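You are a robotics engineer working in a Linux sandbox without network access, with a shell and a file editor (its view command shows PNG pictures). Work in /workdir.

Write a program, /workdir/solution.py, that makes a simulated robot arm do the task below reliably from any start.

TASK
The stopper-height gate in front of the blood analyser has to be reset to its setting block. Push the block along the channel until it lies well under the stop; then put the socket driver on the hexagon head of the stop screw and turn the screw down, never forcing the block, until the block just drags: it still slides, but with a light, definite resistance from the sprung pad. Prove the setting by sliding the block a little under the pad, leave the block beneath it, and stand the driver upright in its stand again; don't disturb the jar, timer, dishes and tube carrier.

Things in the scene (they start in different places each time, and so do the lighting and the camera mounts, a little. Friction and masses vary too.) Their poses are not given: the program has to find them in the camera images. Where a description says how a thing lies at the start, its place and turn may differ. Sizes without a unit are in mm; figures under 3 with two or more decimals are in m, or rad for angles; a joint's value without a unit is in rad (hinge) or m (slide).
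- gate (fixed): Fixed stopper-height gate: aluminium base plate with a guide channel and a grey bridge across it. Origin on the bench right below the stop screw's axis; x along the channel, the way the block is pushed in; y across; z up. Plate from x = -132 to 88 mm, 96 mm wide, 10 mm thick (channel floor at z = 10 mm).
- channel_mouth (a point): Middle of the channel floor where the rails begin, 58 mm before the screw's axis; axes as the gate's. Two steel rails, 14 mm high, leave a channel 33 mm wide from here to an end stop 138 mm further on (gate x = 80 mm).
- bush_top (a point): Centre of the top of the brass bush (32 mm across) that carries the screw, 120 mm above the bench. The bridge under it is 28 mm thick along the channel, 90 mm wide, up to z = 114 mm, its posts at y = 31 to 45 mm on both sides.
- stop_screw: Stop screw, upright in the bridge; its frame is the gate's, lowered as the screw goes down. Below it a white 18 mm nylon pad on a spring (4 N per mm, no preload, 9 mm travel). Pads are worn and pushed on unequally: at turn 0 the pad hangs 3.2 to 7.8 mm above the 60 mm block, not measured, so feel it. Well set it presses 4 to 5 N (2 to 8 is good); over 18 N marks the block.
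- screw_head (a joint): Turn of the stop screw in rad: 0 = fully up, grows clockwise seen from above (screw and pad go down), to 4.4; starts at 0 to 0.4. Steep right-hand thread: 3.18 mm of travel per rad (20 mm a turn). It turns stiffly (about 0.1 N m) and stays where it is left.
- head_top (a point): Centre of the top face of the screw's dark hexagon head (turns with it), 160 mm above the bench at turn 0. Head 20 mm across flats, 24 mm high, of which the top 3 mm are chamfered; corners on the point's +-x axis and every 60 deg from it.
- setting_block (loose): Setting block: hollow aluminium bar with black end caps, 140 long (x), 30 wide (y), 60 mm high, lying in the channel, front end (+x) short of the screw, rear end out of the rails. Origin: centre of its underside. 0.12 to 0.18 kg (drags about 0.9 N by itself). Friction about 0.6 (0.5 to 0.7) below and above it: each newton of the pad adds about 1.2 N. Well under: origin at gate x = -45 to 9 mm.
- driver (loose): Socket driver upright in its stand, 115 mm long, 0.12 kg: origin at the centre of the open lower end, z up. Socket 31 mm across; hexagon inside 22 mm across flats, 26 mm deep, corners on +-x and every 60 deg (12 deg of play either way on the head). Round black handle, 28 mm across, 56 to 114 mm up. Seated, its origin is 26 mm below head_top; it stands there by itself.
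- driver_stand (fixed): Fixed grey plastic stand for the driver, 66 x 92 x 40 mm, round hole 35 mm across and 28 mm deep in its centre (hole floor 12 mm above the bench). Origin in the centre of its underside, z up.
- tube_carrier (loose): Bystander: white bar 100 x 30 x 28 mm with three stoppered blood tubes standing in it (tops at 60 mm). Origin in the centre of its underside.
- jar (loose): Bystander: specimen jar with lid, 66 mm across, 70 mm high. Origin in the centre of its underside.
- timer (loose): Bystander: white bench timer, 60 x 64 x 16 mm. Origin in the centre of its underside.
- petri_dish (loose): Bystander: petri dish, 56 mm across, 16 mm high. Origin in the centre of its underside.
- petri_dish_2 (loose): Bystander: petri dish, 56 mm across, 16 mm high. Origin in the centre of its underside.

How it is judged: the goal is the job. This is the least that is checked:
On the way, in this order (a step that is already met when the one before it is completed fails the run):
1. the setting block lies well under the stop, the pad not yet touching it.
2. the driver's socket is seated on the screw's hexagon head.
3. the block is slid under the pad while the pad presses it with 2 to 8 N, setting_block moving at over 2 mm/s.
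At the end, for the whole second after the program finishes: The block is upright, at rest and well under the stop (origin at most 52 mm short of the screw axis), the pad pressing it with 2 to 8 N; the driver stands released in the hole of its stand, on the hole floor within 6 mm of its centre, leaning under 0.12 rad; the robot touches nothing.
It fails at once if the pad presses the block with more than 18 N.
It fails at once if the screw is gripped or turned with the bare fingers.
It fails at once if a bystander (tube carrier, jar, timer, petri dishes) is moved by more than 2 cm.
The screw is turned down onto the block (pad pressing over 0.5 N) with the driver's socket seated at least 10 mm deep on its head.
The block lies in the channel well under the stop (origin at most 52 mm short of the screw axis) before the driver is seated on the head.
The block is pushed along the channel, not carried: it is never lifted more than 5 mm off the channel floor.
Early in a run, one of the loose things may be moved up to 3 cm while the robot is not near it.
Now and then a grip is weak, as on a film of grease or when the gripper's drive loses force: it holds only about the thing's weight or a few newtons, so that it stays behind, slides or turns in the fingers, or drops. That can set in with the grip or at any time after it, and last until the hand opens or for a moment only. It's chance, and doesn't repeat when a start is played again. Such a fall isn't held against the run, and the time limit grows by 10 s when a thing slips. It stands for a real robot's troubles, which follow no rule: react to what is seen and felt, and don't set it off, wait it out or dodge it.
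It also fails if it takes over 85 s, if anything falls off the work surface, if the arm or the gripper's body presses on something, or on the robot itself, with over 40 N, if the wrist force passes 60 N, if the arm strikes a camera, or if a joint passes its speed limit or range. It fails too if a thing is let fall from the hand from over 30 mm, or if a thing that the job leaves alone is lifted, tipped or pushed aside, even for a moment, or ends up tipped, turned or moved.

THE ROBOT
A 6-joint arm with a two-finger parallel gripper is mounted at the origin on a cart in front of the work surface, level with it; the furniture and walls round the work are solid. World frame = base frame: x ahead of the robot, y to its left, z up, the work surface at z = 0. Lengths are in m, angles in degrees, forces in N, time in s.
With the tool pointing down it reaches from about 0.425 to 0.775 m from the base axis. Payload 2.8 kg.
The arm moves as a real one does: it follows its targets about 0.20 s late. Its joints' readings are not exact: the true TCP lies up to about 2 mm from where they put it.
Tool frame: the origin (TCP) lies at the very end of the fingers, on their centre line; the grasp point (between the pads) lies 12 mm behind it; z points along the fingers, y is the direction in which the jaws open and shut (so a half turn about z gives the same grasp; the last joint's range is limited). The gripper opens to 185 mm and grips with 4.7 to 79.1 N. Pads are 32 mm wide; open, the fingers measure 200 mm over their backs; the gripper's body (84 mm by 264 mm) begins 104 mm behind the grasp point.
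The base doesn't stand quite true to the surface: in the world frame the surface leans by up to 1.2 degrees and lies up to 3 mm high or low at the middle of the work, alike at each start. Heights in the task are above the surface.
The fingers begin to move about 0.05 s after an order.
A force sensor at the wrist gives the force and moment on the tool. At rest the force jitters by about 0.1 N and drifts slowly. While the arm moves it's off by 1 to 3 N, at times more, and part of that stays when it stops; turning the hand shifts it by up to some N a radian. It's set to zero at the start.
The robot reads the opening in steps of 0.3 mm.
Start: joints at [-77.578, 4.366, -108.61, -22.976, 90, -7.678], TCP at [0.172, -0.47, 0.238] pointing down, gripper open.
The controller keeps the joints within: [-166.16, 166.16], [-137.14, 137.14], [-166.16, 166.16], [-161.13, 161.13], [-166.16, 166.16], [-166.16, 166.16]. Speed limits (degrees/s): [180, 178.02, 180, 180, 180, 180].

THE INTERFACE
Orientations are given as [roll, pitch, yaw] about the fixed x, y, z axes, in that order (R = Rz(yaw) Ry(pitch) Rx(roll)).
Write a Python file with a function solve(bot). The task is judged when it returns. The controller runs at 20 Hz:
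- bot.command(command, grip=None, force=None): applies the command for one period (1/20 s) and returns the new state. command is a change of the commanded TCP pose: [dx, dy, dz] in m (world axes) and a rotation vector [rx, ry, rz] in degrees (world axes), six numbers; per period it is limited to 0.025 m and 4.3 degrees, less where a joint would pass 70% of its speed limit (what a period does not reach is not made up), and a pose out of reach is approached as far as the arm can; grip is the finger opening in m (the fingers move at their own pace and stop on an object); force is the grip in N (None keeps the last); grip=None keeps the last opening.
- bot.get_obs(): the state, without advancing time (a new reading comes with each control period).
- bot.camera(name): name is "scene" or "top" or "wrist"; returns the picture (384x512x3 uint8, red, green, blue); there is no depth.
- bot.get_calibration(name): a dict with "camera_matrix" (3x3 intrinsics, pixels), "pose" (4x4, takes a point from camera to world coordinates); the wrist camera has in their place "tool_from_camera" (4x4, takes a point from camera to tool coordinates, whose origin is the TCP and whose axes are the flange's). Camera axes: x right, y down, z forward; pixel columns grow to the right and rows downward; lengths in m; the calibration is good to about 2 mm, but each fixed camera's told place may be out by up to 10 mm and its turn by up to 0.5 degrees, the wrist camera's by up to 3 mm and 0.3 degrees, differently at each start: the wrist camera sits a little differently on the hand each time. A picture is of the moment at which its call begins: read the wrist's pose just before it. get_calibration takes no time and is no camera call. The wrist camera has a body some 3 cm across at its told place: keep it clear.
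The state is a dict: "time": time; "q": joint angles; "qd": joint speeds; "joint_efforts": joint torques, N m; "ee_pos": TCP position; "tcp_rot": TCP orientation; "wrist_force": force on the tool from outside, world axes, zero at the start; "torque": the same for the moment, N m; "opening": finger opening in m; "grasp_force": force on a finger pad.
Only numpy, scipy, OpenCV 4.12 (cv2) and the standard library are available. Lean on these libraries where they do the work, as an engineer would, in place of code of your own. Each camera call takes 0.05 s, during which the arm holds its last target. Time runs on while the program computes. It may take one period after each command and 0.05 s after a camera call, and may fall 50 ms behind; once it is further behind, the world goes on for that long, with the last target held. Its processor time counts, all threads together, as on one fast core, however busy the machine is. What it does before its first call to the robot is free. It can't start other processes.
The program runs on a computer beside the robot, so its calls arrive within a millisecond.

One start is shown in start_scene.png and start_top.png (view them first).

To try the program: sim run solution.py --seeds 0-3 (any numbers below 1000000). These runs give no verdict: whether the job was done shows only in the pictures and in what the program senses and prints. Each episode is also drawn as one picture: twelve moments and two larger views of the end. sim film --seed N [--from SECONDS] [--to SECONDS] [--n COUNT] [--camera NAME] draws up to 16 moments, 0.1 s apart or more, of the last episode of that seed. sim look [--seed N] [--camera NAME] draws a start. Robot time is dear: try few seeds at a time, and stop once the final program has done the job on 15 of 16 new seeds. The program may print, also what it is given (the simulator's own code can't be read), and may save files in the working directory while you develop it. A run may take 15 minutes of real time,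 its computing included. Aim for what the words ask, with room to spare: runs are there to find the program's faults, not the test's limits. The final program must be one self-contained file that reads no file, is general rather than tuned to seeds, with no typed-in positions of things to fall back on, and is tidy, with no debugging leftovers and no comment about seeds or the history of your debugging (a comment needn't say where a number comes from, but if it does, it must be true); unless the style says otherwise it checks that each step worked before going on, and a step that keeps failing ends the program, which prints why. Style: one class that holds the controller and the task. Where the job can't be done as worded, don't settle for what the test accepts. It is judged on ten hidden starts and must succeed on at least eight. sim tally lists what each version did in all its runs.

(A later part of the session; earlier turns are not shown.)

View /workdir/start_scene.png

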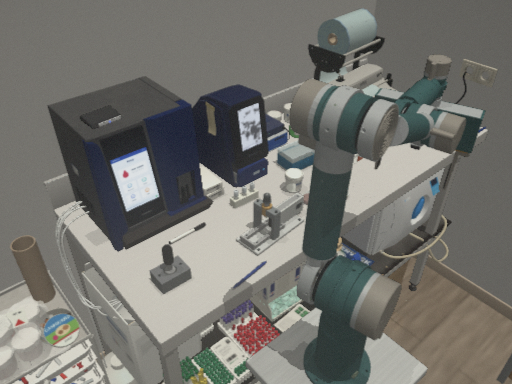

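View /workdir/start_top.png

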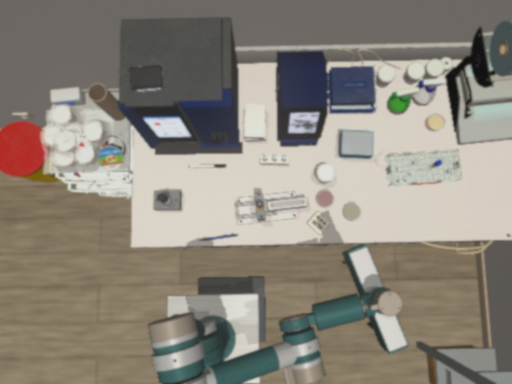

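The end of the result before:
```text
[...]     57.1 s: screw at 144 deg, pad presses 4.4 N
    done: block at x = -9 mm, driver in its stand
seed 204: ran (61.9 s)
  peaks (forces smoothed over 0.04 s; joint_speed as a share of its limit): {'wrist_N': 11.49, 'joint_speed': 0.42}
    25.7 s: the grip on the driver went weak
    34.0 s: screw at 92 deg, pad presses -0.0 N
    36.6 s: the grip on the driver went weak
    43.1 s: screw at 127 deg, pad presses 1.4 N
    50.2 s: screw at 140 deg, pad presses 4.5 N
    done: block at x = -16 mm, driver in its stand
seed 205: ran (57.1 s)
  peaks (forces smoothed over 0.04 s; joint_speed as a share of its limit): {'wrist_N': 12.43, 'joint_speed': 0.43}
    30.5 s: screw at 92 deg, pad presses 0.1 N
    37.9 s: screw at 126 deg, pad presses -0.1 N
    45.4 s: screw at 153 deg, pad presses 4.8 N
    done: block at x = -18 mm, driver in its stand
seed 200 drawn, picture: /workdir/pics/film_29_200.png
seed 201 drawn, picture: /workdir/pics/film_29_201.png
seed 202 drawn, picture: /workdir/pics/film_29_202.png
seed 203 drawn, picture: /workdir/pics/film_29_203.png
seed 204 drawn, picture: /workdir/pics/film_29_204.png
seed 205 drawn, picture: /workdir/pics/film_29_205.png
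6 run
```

```bash
cd /workdir; sim run solution.py --seeds 206-215 | grep -v -e printed: -e drawn; python3 - <<'E'
import cv2,glob,numpy as np
o=[]
for s in range(200,216):
    im=cv2.imread(sorted(glob.glob(f'pics/film_*_{s}.png'))[-1])
    a=im[790:1030,190:400];b=cv2.resize(im[820:970,690:1060],(592,240),interpolation=cv2.INTER_CUBIC)
    o.append(cv2.putText(np.hstack([a,b]),str(s),(5,20),0,.7,(0,0,255),2))
cv2.imwrite('m.png',np.vstack([np.hstack(o[i:i+2]) for i in range(0,16,2)]))
E
```

View /workdir/m.png

```text
seed 206: ran (75.6 s)
  peaks (forces smoothed over 0.04 s; joint_speed as a share of its limit): {'wrist_N': 10.49, 'joint_speed': 0.42}
    17.1 s: the grip on the driver went weak
    41.0 s: screw at 92 deg, pad presses 0.1 N
    48.4 s: screw at 126 deg, pad presses 0.3 N
    55.8 s: screw at 153 deg, pad presses 6.0 N
    63.6 s: screw at 147 deg, pad presses 4.6 N
    done: block at x = -13 mm, driver in its stand
seed 207: ran (62.5 s)
  peaks (forces smoothed over 0.04 s; joint_speed as a share of its limit): {'wrist_N': 10.33, 'joint_speed': 0.44}
    29.2 s: screw at 92 deg, pad presses -0.1 N
    36.6 s: screw at 127 deg, pad presses -0.1 N
    44.0 s: screw at 153 deg, pad presses 3.7 N
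    50.8 s: screw at 156 deg, pad presses 4.2 N
    done: block at x = -15 mm, driver in its stand
seed 208: ran (42.55 s)
  peaks (forces smoothed over 0.04 s; joint_speed as a share of its limit): {'wrist_N': 6.39, 'joint_speed': 0.42}
    30.9 s: screw at 92 deg, pad presses 4.9 N
    done: block at x = -33 mm, driver in its stand
seed 209: ran (50.65 s)
  peaks (forces smoothed over 0.04 s; joint_speed as a share of its limit): {'wrist_N': 9.37, 'joint_speed': 0.42}
    31.8 s: screw at 92 deg, pad presses 1.6 N
    38.9 s: screw at 104 deg, pad presses 4.7 N
    done: block at x = -25 mm, driver in its stand
seed 210: ran (52.35 s)
  peaks (forces smoothed over 0.04 s; joint_speed as a share of its limit): {'wrist_N': 7.67, 'joint_speed': 0.45}
    16.6 s: the grip on the driver went weak
    33.3 s: screw at 92 deg, pad presses 0.0 N
    40.9 s: screw at 126 deg, pad presses 4.9 N
    done: block at x = -26 mm, driver in its stand
seed 211: ran (49.75 s)
  peaks (forces smoothed over 0.04 s; joint_speed as a share of its limit): {'wrist_N': 5.95, 'joint_speed': 0.44}
    30.4 s: screw at 92 deg, pad presses 0.0 N
    38.0 s: screw at 127 deg, pad presses 5.0 N
    done: block at x = -27 mm, driver in its stand
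seed 212: ran (71.2 s)
  peaks (forces smoothed over 0.04 s; joint_speed as a share of its limit): {'wrist_N': 5.87, 'joint_speed': 0.46}
    16.8 s: the grip on the driver went weak
    35.1 s: screw at 92 deg, pad presses 0.1 N
    42.5 s: screw at 127 deg, pad presses 3.0 N
    45.2 s: the grip on the driver went weak
    51.0 s: screw at 132 deg, pad presses 3.7 N
    53.6 s: the grip on the driver went weak
    59.5 s: screw at 135 deg, pad presses 4.0 N
    done: block at x = -9 mm, driver in its stand
seed 213: ran (53.05 s)
  peaks (forces smoothed over 0.04 s; joint_speed as a share of its limit): {'wrist_N': 14.28, 'joint_speed': 0.42}
    33.2 s: screw at 92 deg, pad presses 7.1 N
    41.5 s: screw at 81 deg, pad presses 4.8 N
    done: block at x = -23 mm, driver in its stand
seed 214: ran (55.15 s)
  peaks (forces smoothed over 0.04 s; joint_speed as a share of its limit): {'wrist_N': 14.26, 'joint_speed': 0.47}
    33.5 s: screw at 92 deg, pad presses -0.1 N
    37.0 s: the grip on the driver went weak
    43.3 s: screw at 127 deg, pad presses 4.9 N
    done: block at x = -27 mm, driver in its stand
seed 215: ran (50.05 s)
  peaks (forces smoothed over 0.04 s; joint_speed as a share of its limit): {'wrist_N': 5.63, 'joint_speed': 0.46}
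    31.6 s: screw at 92 deg, pad presses 3.6 N
    38.3 s: screw at 95 deg, pad presses 4.8 N
    done: block at x = -24 mm, driver in its stand
10 run
```

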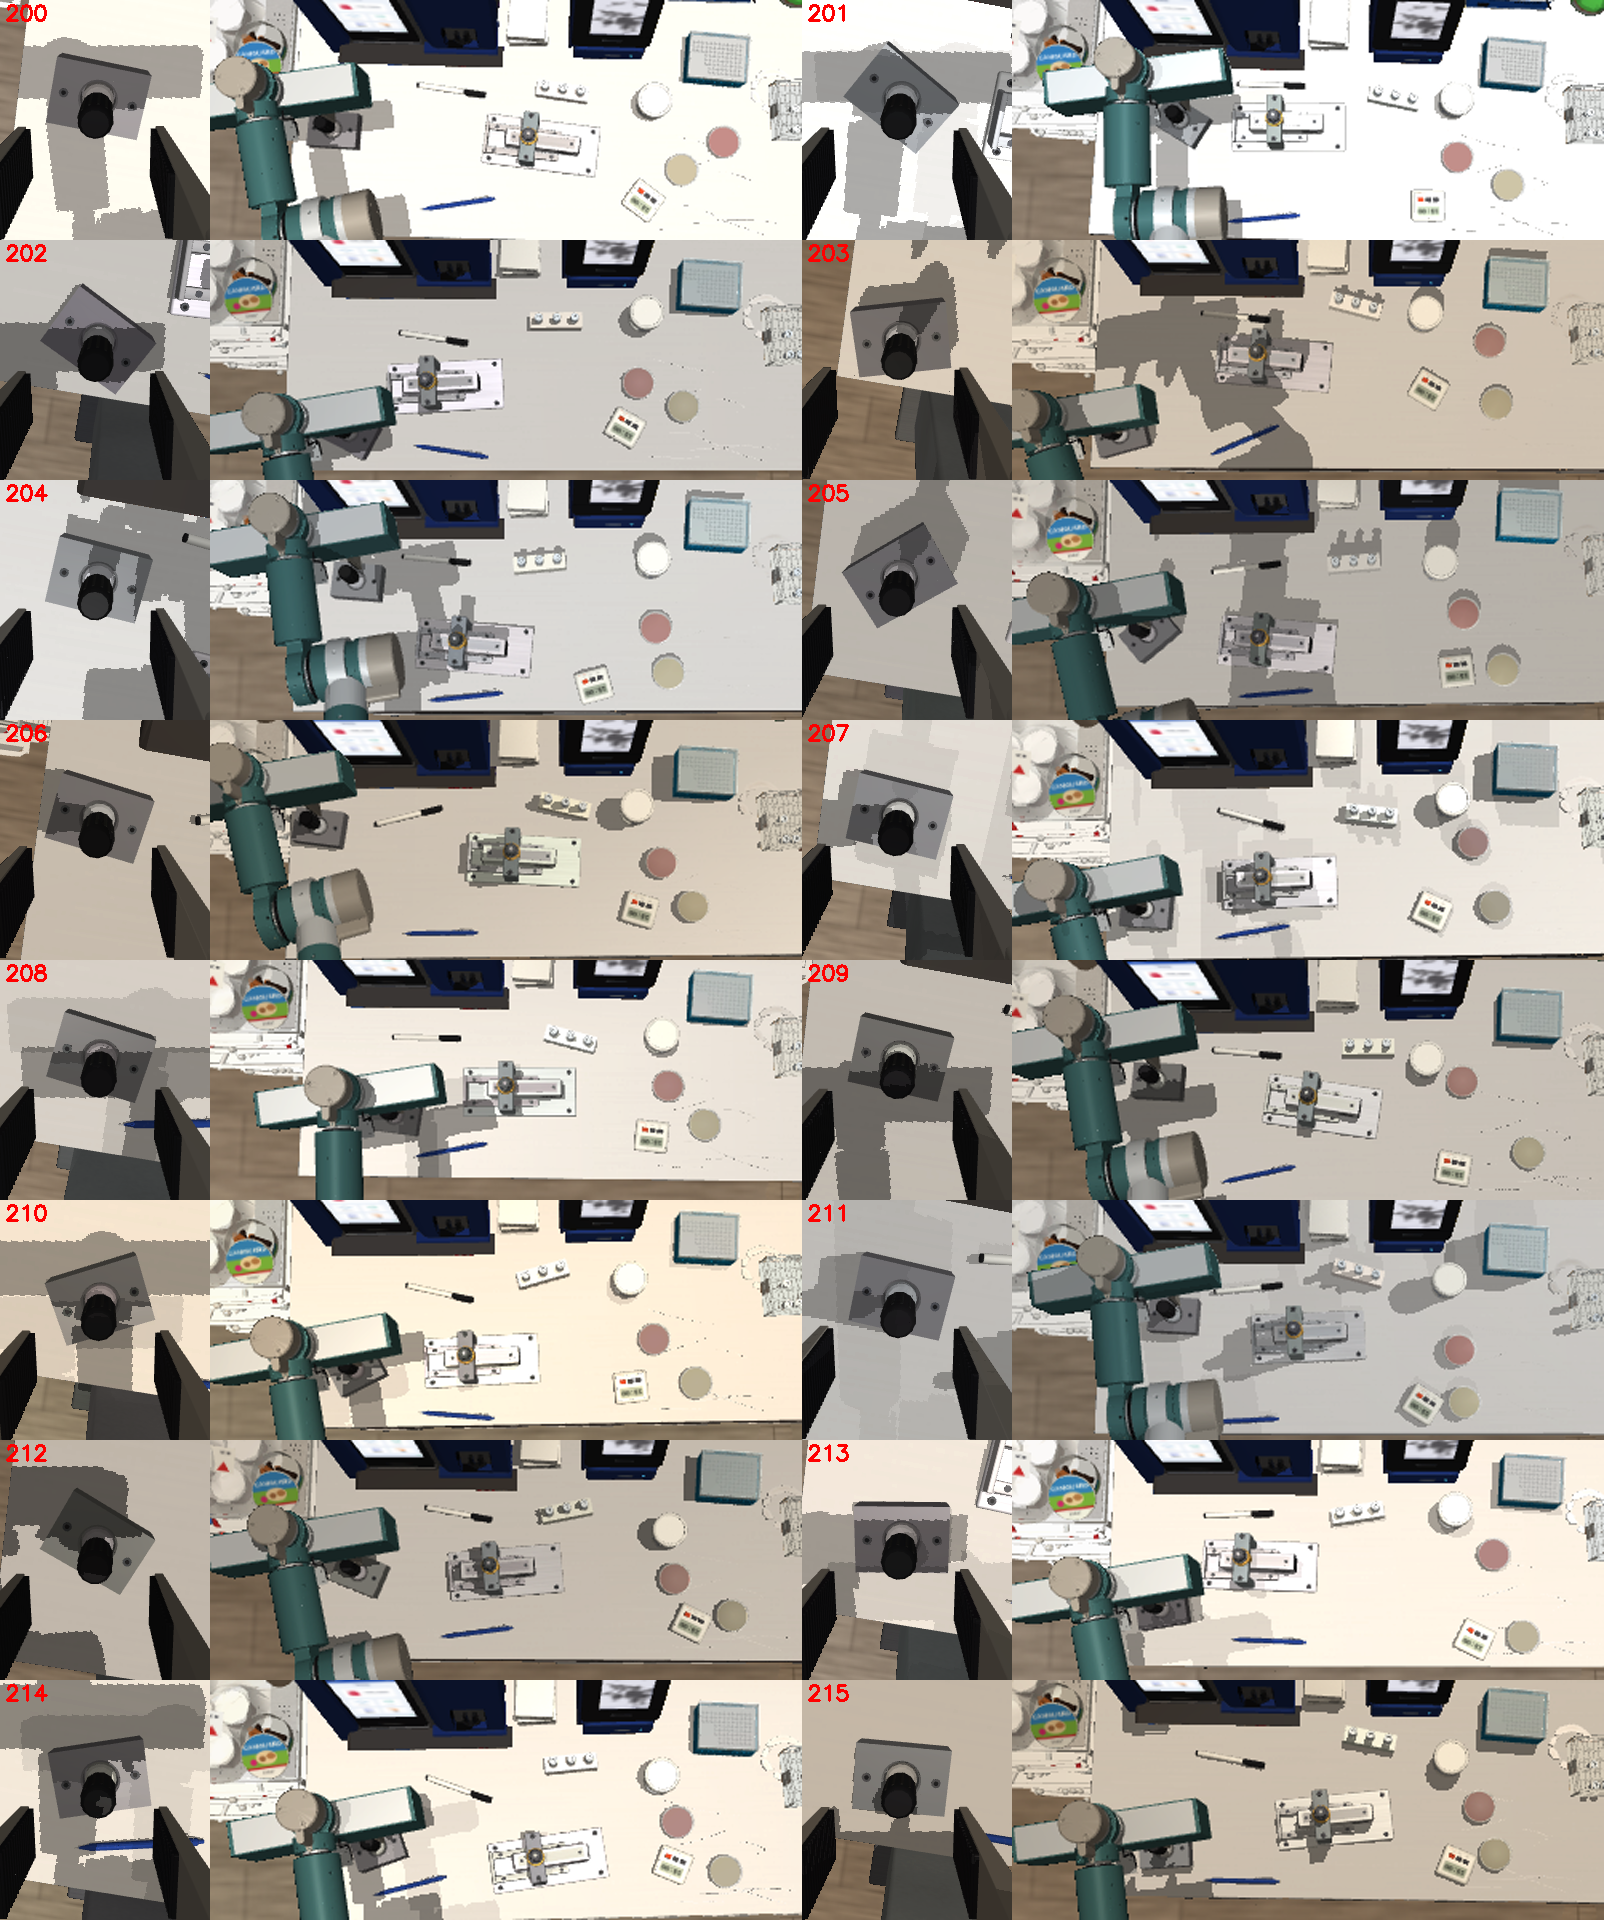

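```bash
cd /workdir; for s in $(seq 200 215); do sim film --seed $s --n 2 --camera top; done | awk '{print $NF}' > f.txt; python3 - <<'E'
import cv2,numpy as np
o=[]
for i,f in enumerate(open('f.txt').read().split()):
    im=cv2.imread(f);h=im.shape[0];w=h*4//3
    if i==0:print(im.shape)
    a,b=(cv2.cvtColor(x,cv2.COLOR_BGR2GRAY) for x in(im[:,:w],im[:,w:2*w]))
    c=np.dstack([a,a,b])[int(.3*h):int(.68*h),int(.2*w):int(.8*w)]
    o.append(cv2.putText(cv2.resize(c,(500,240)),str(200+i),(5,20),0,.7,(0,255,0),2))
cv2.imwrite('m.png',np.vstack([np.hstack(o[i:i+4]) for i in range(0,16,4)]))
E
sim tally; grep -n -i -E "seed|pickle|open\(|hexscore|self\.cand" solution.py
```

View /workdir/m.png

```text
(450, 1200, 3)
version 1, p0.py: 1 runs, on seeds 1; peak wrist force 0 N, highest fall 0 mm, largest shift of a thing to be left alone 0 mm
version 2, p1.py: 1 runs, on seeds 1; peak wrist force 2 N, highest fall 0 mm, largest shift of a thing to be left alone 0 mm
version 3, p2.py: 1 runs, on seeds 2; peak wrist force 2 N, highest fall 0 mm, largest shift of a thing to be left alone 0 mm
version 4, p2.py: 1 runs, on seeds 2; peak wrist force 11 N, highest fall 0 mm, largest shift of a thing to be left alone 0 mm
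version 5, pc.py: 1 runs, on seeds 2; peak wrist force 0 N, highest fall 0 mm, largest shift of a thing to be left alone 0 mm
version 6, dev.py: 1 runs, on seeds 2; peak wrist force 25 N, highest fall 0 mm, largest shift of a thing to be left alone 0 mm
version 7, dev.py: 4 runs, on seeds 0-1,7,20; peak wrist force 26 N, highest fall 0 mm, largest shift of a thing to be left alone 0 mm
version 8, dev.py: 4 runs, on seeds 0,13,23,26; peak wrist force 13 N, highest fall 0 mm, largest shift of a thing to be left alone 0 mm
version 9, dev.py: 3 runs, on seeds 11,13,25; peak wrist force 10 N, highest fall 0 mm, largest shift of a thing to be left alone 0 mm
version 10, dev.py: 6 runs, on seeds 11,13,100-103; peak wrist force 14 N, highest fall 0 mm, largest shift of a thing to be left alone 0 mm
version 11, solution.py as it stands: 16 runs, on seeds 200-215; peak wrist force 14 N, highest fall 0 mm, largest shift of a thing to be left alone 0 mm
```

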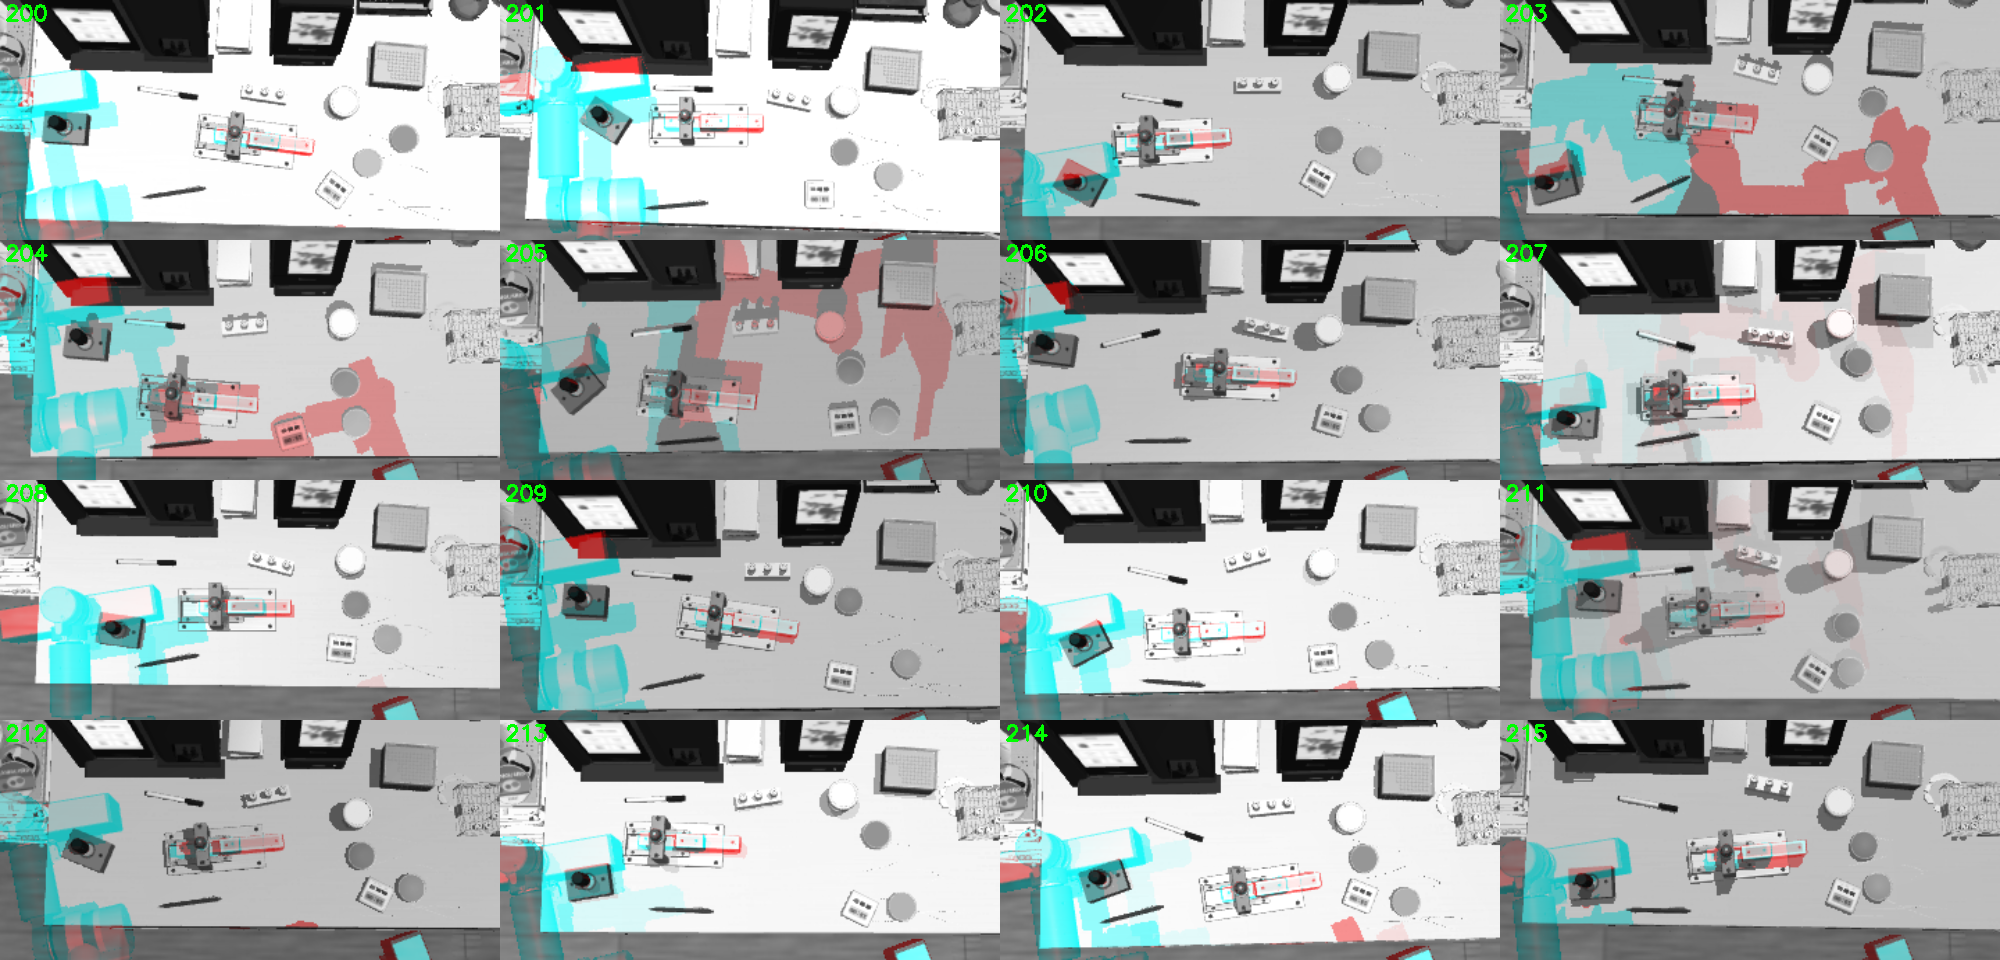

